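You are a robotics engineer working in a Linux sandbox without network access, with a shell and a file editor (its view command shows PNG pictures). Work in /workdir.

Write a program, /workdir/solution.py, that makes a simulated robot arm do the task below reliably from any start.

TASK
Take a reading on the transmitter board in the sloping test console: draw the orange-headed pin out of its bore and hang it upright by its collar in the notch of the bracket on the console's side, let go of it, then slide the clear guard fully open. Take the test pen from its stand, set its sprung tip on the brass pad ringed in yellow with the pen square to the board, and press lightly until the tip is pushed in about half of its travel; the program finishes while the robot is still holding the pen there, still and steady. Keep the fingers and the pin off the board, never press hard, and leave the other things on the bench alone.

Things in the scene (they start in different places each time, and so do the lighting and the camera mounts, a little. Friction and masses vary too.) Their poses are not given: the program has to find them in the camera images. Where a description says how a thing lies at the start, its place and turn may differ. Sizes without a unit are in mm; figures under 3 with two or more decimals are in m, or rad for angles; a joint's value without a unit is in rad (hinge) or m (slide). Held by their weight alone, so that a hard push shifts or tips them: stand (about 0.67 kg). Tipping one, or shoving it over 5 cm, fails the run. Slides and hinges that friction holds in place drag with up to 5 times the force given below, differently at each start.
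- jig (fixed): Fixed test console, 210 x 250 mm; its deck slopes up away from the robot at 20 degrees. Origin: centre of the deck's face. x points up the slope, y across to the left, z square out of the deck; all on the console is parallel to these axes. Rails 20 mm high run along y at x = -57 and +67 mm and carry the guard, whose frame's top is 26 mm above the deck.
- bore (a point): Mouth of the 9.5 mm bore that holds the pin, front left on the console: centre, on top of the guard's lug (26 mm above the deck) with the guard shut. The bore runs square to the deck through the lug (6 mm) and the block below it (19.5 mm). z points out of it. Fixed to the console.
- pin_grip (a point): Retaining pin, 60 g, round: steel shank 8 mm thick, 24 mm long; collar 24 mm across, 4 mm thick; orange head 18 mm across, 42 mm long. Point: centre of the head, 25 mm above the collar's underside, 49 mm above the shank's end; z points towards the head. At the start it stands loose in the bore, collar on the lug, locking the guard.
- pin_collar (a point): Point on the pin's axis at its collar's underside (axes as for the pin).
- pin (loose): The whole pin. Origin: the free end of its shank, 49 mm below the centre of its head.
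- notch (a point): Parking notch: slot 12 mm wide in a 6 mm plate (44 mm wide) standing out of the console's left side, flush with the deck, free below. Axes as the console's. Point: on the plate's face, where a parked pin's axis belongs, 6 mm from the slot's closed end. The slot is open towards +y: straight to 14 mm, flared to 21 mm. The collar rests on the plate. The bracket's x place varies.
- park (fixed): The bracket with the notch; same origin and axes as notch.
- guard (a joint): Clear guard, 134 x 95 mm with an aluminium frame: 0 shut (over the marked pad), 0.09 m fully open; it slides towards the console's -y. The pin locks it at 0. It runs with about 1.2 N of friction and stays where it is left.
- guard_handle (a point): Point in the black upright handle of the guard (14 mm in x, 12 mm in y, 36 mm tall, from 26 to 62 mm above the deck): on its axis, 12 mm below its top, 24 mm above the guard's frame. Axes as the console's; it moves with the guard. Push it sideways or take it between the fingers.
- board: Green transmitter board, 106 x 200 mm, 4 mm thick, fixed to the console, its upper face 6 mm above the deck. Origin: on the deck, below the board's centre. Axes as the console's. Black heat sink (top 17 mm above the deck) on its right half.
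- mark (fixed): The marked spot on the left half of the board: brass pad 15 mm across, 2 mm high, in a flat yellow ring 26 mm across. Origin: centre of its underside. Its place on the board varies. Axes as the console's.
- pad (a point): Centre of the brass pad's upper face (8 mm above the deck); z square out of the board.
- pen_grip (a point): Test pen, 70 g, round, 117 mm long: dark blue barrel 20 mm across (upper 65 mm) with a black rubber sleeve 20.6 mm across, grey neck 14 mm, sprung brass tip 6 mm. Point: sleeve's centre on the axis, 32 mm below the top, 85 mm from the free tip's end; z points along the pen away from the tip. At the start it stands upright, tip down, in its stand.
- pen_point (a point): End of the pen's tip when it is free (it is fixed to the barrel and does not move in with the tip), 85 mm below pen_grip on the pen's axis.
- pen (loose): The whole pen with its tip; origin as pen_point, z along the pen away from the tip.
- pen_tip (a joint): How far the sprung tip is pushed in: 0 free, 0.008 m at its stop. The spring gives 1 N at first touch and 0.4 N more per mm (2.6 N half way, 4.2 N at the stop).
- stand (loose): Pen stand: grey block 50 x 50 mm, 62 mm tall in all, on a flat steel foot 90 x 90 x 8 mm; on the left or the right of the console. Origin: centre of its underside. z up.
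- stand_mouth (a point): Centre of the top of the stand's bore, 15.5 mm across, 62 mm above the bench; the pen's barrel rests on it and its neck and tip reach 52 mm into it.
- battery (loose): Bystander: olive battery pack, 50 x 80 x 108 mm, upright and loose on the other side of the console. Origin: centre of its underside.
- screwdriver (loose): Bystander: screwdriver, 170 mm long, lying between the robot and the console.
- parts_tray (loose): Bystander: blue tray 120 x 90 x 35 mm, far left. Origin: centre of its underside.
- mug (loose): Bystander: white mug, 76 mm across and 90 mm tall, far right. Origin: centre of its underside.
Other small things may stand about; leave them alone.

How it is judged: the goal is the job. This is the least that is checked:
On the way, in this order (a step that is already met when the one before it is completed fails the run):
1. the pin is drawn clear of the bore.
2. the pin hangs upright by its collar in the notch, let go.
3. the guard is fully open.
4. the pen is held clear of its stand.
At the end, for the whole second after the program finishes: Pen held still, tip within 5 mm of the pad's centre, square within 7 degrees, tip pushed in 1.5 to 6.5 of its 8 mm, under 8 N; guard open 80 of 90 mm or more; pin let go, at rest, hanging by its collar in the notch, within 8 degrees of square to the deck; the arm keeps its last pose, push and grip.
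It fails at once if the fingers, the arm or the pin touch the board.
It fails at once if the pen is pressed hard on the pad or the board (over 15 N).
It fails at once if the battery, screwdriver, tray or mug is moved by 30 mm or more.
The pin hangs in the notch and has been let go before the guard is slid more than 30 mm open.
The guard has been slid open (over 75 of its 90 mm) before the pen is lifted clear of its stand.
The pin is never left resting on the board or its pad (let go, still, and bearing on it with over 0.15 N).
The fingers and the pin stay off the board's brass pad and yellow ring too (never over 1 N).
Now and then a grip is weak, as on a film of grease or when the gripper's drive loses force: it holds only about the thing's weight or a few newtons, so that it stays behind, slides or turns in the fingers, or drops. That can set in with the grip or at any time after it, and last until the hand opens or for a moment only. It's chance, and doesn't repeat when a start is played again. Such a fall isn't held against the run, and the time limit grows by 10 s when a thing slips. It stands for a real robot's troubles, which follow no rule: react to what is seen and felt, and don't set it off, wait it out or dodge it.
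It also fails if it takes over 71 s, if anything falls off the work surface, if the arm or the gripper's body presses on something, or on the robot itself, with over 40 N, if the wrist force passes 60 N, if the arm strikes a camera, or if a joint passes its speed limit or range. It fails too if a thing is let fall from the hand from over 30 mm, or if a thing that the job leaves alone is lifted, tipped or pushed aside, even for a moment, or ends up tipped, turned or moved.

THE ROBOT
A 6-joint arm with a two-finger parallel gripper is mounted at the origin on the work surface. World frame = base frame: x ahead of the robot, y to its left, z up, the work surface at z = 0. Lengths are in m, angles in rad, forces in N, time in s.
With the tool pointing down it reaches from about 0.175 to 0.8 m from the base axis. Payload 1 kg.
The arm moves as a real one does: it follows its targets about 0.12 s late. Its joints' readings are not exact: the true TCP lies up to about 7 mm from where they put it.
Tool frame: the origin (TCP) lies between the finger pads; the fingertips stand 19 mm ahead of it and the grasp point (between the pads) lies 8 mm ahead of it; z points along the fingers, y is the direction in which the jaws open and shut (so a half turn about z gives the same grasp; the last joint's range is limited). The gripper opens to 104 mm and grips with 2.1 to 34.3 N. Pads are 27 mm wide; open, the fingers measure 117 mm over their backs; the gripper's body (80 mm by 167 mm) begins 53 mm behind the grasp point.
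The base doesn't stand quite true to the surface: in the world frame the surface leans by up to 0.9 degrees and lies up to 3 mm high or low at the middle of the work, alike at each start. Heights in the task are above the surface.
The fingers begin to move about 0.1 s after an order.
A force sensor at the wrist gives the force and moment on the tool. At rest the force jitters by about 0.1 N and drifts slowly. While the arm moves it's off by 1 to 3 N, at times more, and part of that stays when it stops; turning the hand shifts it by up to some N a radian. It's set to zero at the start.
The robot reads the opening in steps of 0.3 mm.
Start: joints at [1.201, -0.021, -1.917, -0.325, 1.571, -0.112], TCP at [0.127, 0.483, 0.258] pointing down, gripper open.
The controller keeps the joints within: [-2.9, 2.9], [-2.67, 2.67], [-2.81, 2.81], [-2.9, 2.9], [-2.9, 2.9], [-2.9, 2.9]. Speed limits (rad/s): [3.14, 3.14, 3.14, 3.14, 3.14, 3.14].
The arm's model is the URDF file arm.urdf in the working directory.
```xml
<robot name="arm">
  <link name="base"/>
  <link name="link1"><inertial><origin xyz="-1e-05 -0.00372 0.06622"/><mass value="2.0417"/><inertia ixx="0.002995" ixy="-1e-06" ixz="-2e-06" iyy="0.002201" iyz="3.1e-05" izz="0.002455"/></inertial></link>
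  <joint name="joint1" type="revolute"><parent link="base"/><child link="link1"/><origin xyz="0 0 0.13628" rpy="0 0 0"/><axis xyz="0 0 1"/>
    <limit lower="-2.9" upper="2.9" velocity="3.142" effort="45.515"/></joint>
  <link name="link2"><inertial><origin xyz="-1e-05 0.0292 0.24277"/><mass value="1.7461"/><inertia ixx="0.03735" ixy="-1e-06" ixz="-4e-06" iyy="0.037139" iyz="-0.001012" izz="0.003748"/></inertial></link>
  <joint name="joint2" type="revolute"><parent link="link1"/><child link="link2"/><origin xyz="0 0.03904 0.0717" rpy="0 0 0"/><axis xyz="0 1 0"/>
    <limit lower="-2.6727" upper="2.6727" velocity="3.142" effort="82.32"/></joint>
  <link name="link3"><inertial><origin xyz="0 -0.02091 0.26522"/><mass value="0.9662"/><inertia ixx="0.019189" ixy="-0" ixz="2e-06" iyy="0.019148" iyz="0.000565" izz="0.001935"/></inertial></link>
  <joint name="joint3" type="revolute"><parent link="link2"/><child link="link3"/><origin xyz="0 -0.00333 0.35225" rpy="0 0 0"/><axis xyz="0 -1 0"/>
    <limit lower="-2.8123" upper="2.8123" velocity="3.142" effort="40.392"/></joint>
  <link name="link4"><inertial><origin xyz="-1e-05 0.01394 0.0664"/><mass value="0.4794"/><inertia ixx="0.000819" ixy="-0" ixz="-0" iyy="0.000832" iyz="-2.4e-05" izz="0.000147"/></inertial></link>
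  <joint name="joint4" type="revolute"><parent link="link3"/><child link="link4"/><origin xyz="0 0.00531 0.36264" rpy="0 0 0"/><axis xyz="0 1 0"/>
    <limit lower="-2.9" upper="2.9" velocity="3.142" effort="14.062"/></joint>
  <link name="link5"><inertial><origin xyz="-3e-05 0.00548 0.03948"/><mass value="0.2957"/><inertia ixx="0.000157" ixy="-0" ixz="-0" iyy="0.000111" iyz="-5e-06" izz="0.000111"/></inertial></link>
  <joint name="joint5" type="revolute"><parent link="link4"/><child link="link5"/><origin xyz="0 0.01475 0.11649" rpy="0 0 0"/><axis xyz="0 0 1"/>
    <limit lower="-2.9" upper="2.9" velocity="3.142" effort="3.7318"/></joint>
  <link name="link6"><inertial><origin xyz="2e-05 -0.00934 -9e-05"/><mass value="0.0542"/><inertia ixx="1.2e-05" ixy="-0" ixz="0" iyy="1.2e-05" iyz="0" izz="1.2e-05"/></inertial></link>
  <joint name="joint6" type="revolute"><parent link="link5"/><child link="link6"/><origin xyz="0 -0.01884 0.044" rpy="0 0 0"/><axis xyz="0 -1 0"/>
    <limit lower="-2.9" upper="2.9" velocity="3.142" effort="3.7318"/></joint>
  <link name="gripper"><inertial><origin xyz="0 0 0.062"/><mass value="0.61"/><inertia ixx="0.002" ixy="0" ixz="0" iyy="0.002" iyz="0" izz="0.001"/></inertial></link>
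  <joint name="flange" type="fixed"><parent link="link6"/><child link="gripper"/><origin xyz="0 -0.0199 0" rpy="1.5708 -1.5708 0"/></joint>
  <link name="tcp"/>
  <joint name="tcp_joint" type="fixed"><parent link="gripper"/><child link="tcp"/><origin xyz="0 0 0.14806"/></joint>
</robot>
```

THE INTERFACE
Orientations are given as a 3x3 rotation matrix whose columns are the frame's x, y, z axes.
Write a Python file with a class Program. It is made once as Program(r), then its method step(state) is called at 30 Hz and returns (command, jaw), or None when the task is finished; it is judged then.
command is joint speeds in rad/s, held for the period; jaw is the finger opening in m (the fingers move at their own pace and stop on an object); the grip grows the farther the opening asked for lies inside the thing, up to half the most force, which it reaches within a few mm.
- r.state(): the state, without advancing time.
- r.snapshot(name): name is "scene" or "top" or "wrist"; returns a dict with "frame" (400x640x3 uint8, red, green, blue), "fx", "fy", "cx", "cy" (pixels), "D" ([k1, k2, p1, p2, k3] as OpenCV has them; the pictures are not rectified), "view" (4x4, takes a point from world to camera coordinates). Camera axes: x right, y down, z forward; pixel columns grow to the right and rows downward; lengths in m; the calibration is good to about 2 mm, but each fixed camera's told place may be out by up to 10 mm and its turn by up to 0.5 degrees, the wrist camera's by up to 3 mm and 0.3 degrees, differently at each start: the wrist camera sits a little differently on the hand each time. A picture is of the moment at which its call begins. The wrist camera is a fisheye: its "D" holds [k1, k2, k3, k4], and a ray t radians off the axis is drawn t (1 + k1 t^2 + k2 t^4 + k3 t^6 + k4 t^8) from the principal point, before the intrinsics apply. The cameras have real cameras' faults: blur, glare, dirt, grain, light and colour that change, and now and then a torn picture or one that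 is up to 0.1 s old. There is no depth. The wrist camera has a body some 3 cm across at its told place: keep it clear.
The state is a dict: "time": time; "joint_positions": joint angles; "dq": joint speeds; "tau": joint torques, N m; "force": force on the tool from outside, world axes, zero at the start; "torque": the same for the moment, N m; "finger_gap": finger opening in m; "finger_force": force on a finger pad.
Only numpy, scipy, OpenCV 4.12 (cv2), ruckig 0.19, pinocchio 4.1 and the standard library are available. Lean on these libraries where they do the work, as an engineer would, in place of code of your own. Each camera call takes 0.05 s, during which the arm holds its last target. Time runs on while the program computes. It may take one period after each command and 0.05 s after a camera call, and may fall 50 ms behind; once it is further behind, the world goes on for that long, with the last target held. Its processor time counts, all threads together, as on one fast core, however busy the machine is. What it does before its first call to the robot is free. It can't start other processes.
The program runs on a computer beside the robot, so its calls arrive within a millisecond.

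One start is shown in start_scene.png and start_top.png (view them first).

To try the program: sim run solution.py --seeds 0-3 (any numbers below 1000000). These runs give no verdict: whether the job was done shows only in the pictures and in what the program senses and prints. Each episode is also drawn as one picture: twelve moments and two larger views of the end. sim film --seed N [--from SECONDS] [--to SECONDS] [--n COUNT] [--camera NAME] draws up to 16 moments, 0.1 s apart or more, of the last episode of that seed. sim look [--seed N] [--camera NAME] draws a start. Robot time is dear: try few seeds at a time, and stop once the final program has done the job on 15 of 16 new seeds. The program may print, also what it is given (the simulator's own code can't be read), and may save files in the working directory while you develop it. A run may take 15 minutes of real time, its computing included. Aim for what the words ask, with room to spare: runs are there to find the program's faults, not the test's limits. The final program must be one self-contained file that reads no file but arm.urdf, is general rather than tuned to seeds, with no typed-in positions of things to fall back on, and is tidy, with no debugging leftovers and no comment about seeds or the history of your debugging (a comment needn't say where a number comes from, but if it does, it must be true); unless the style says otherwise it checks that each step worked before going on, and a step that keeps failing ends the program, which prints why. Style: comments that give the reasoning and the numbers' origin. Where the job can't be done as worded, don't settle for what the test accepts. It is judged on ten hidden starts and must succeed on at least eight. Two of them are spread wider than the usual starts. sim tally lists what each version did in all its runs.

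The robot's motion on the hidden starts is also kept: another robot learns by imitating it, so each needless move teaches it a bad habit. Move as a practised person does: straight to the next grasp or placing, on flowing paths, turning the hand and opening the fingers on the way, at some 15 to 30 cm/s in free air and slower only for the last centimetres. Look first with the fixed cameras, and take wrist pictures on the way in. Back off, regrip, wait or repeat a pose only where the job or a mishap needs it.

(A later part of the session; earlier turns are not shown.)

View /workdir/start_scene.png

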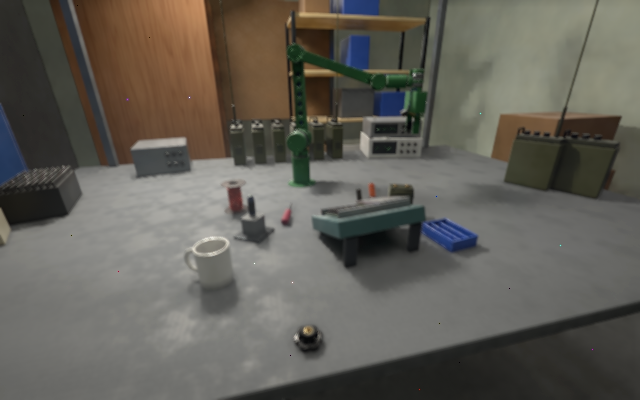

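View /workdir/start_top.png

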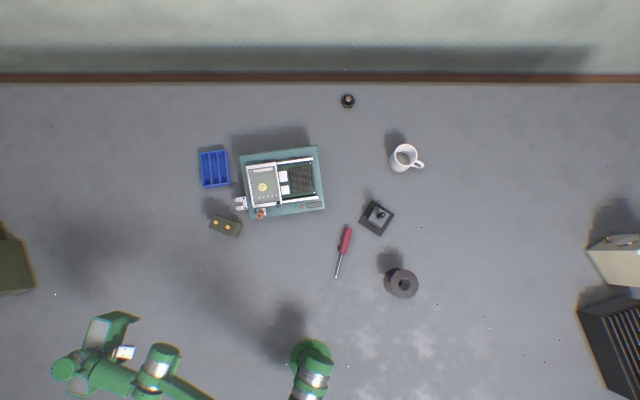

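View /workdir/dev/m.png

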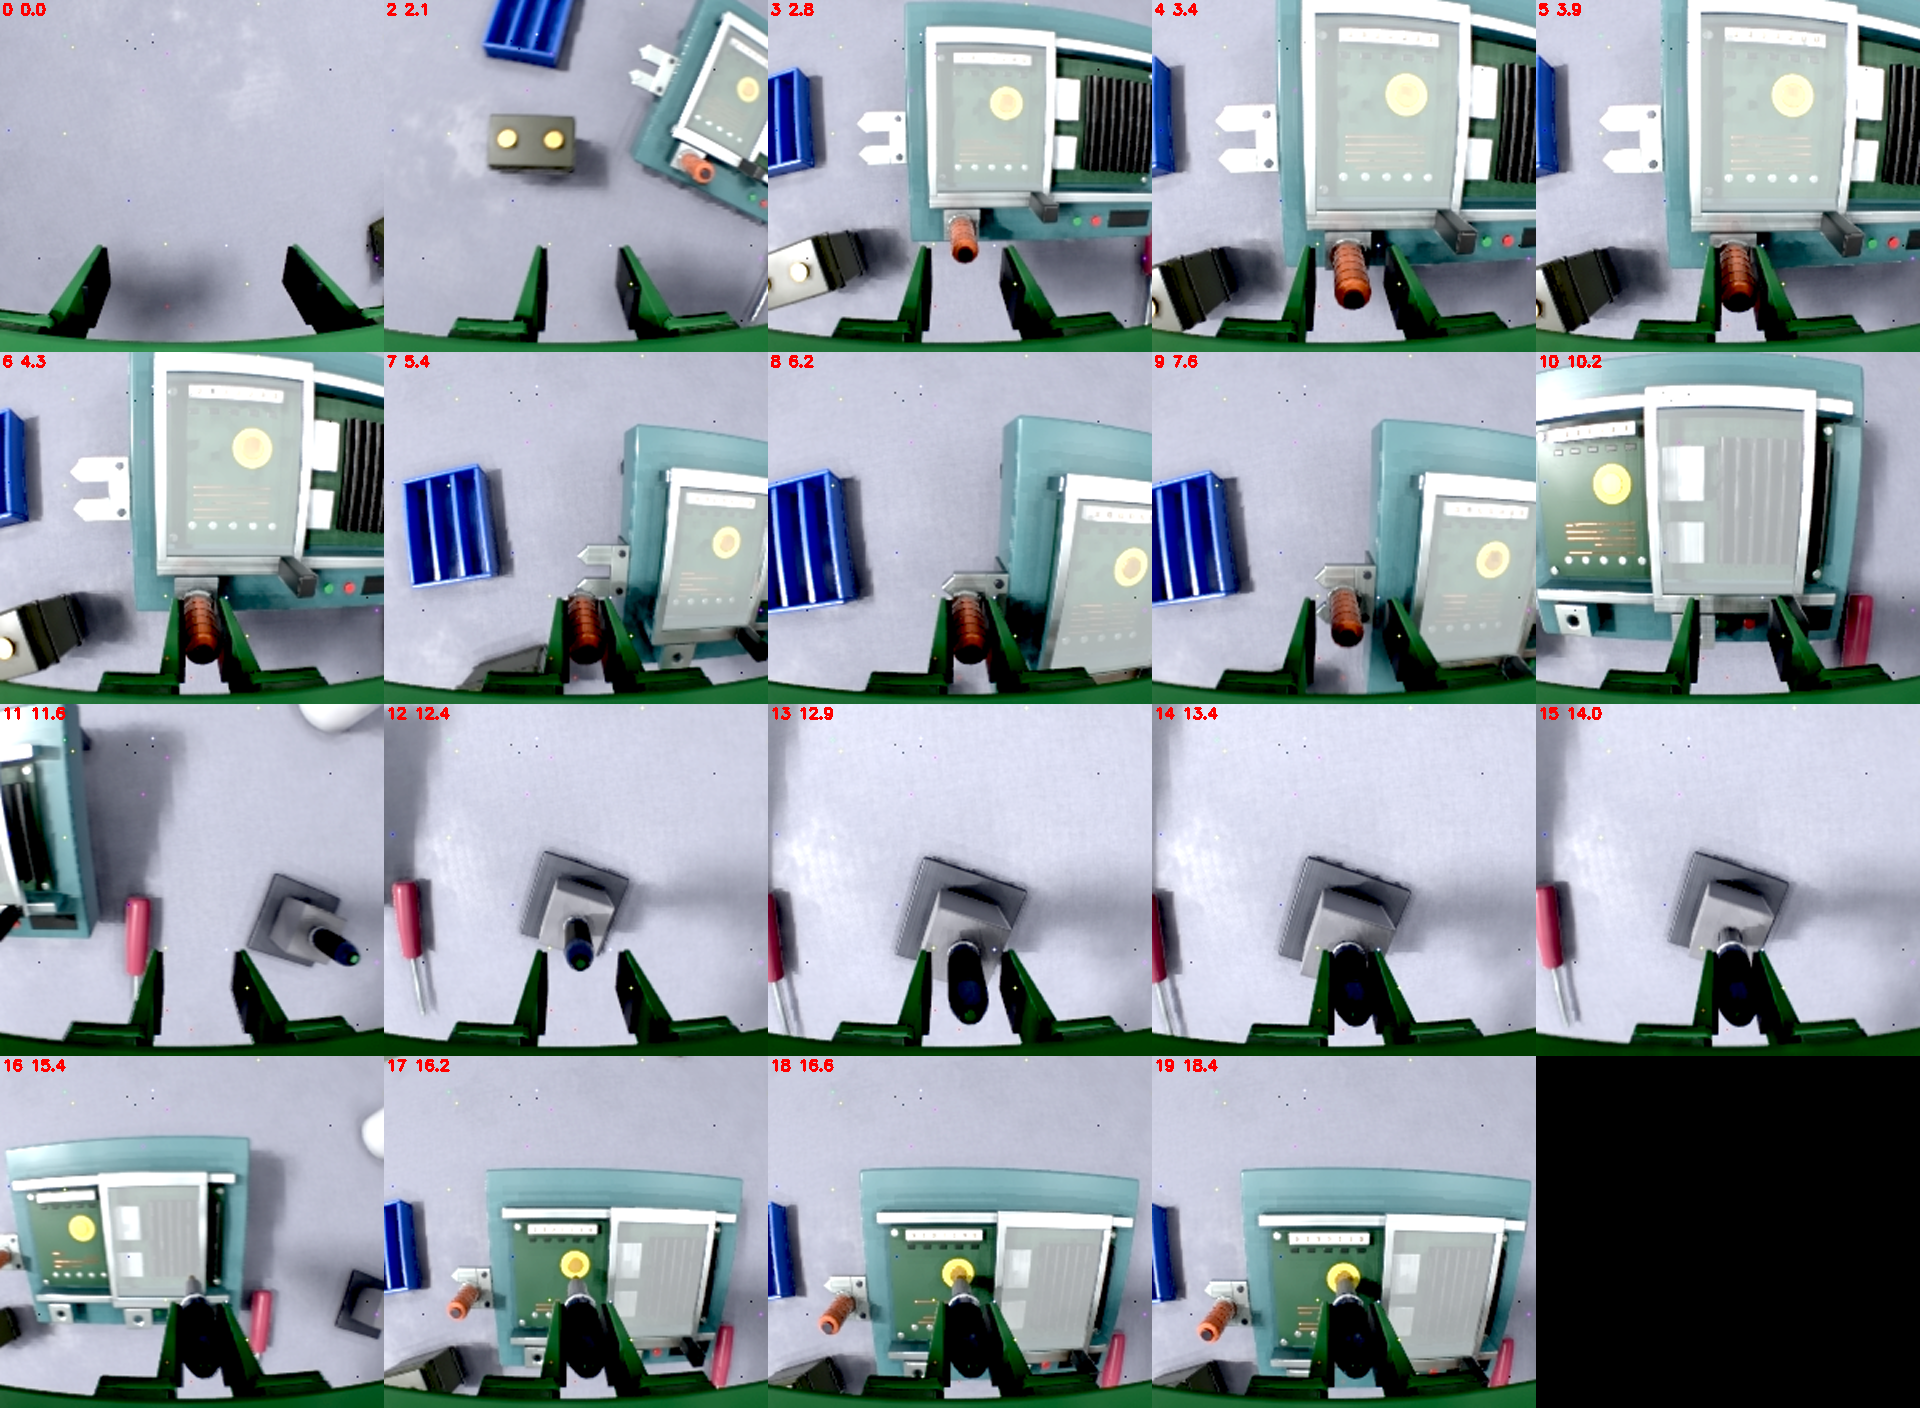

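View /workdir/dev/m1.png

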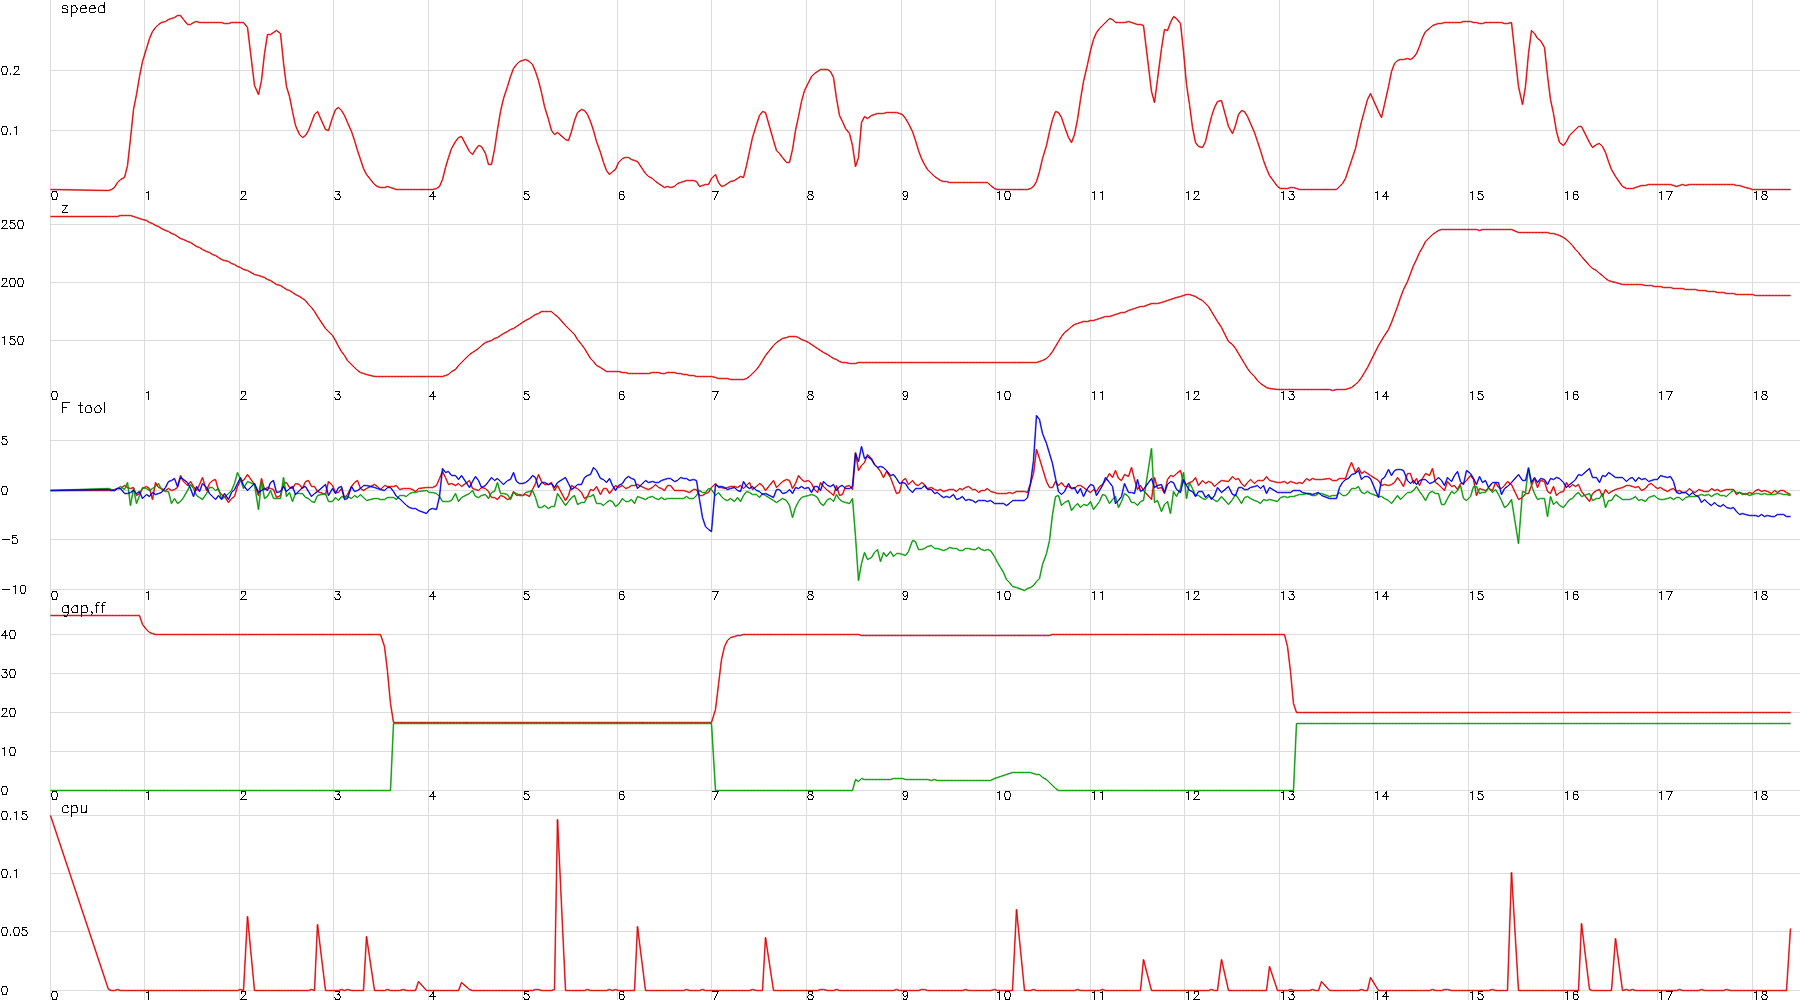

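```bash
cd /workdir; cat > dev/o.py <<'E'
exec(open('dev/u.py').read())
P,L,N=load(13);C=[n for n in N if n[2]=='see'][-1];T=C[4];pad=C[6]
for l in L:
    if l[0]['time']>16.5:
        H=fk(l[0]['joint_positions']);tip=apply(inv(T)@H,mm(0,0,93))-pad;print(round(l[0]['time'],2),tip*1e3,((apply(inv(T)@l[2],mm(0,0,93))-pad)*1e3)[2].round(1),l[0]['force']@T[:3,:3])
ims=[]
for i in [4,6,7,13,15,16,17,19]:
    p=wp(P[i]);im=cv2.resize((255*(p.rgb[190:290,305:365,::-1]/255)**.5).astype('u1'),None,fx=8,fy=8,interpolation=cv2.INTER_CUBIC)
    lv=[(-14,9),(28,9),(32,12),(56,4)] if i<10 else [(-24,10),(41,10),(60,7),(80,7),(93,3)]
    for z,r in lv:
        for u in p.place(circle(z*MM*Z,r*MM,DARK),p.tool)[0]: cv2.circle(im,tuple(((u-[305,190]+.5)*8).astype(int)),1,(255,0,255),-1)
    ims.append(im)
grid_(ims,4)
E
python dev/o.py
```

View /workdir/dev/m.png

```text
16.52 [ 0.32 -0.46  8.41] 6.2 [-0.14  1.07 -1.57]
16.55 [ 0.31 -0.55  7.48] 6.2 [ 0.08  0.44 -1.23]
16.63 [ 0.3  -0.34  6.48] 6.2 [ 0.23  0.93 -1.32]
16.67 [ 0.33 -0.36  6.34] 6.0 [ 0.43  0.9  -0.91]
16.7 [ 0.35 -0.32  6.27] 5.8 [ 0.44  0.92 -1.15]
16.73 [ 0.39 -0.33  6.19] 5.5 [ 0.35  0.84 -1.22]
16.77 [ 0.4  -0.3   6.08] 5.2 [ 0.24  0.67 -0.92]
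16.8 [ 0.4  -0.29  5.91] 4.9 [ 0.37  1.05 -1.23]
16.83 [ 0.39 -0.28  5.69] 4.6 [ 0.01  0.93 -1.11]
16.87 [ 0.38 -0.26  5.43] 4.3 [ 0.13  1.17 -1.14]
16.9 [ 0.36 -0.24  5.15] 4.0 [ 0.59  0.74 -0.91]
16.93 [ 0.34 -0.21  4.86] 3.7 [ 0.69  0.66 -0.93]
16.97 [ 0.32 -0.19  4.56] 3.4 [ 0.38  0.58 -1.09]
17.0 [ 0.31 -0.17  4.26] 3.1 [ 0.2   0.81 -1.08]
17.03 [ 0.29 -0.14  3.96] 2.8 [ 0.3   0.94 -1.44]
17.07 [ 0.28 -0.11  3.66] 2.5 [ 0.08  0.93 -1.34]
17.1 [ 0.27 -0.09  3.36] 2.2 [-0.13  0.82 -1.3 ]
17.13 [ 0.26 -0.06  3.06] 1.9 [ 0.02  0.74 -1.37]
17.17 [ 0.24 -0.03  2.76] 1.6 [ 0.21  0.93 -0.88]
17.2 [ 0.37 -0.02  2.55] 1.3 [-0.14  0.73  0.19]
17.23 [0.53 0.   2.4 ] 1.0 [-0.01  0.78  0.35]
17.27 [0.49 0.01 2.11] 0.7 [-0.24  1.08  0.23]
17.3 [0.51 0.02 1.84] 0.4 [-0.23  0.77  0.19]
17.33 [0.51 0.03 1.56] 0.1 [0.16 0.68 0.51]
17.37 [0.5  0.04 1.27] -0.2 [-0.1   0.66  0.26]
17.4 [0.51 0.04 0.98] -0.5 [-0.22  0.66  0.57]
17.43 [0.5  0.04 0.68] -0.8 [0.03 0.51 0.62]
17.47 [0.5  0.04 0.39] -1.1 [-0.08  0.42  1.19]
17.5 [0.5  0.04 0.09] -1.4 [-0.12  0.58  0.93]
17.53 [ 0.5   0.04 -0.2 ] -1.7 [-0.17  0.45  1.34]
17.57 [ 0.49  0.04 -0.5 ] -2.0 [0.14 0.62 1.54]
17.6 [ 0.49  0.04 -0.8 ] -2.3 [-0.    0.47  1.29]
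17.63 [ 0.48  0.04 -1.09] -2.6 [0.07 0.37 1.6 ]
17.67 [ 0.48  0.04 -1.39] -2.9 [-0.11  0.59  1.67]
17.7 [ 0.47  0.04 -1.69] -3.2 [-0.01  0.54  1.41]
17.73 [ 0.49  0.04 -1.99] -3.5 [0.11 0.6  1.7 ]
17.77 [ 0.52  0.04 -2.28] -3.8 [0.01 0.22 1.82]
17.8 [ 0.56  0.04 -2.56] -3.9 [0.07 0.06 1.77]
17.83 [ 0.58  0.04 -2.85] -4.0 [-0.42  0.25  2.17]
17.87 [ 0.59  0.05 -3.11] -4.0 [-0.26  0.22  2.47]
17.9 [ 0.59  0.05 -3.33] -4.0 [-0.3   0.48  2.38]
17.93 [ 0.59  0.05 -3.49] -4.0 [-0.44  0.32  2.48]
17.97 [ 0.59  0.06 -3.59] -4.0 [-0.26  0.59  2.52]
18.0 [ 0.59  0.06 -3.66] -4.0 [-0.32  0.48  2.58]
18.03 [ 0.59  0.06 -3.7 ] -4.0 [-0.01  0.32  2.53]
18.07 [ 0.58  0.06 -3.74] -4.0 [0.06 0.32 2.65]
18.1 [ 0.57  0.06 -3.76] -4.0 [-0.15  0.45  2.49]
18.13 [ 0.56  0.06 -3.78] -4.0 [-0.07  0.36  2.62]
18.17 [ 0.55  0.06 -3.79] -4.0 [-0.15  0.49  2.52]
18.2 [ 0.55  0.06 -3.8 ] -4.0 [-0.32  0.41  2.67]
18.23 [ 0.54  0.06 -3.82] -4.0 [-0.07  0.41  2.63]
18.27 [ 0.54  0.07 -3.83] -4.0 [-0.22  0.35  2.5 ]
18.3 [ 0.53  0.07 -3.83] -4.0 [-0.07  0.29  2.5 ]
18.33 [ 0.53  0.07 -3.84] -4.0 [-0.09  0.48  2.49]
18.37 [ 0.53  0.07 -3.85] -4.0 [-0.2   0.41  2.67]
18.4 [ 0.52  0.07 -3.85] -4.0 [-0.43  0.52  2.7 ]
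```

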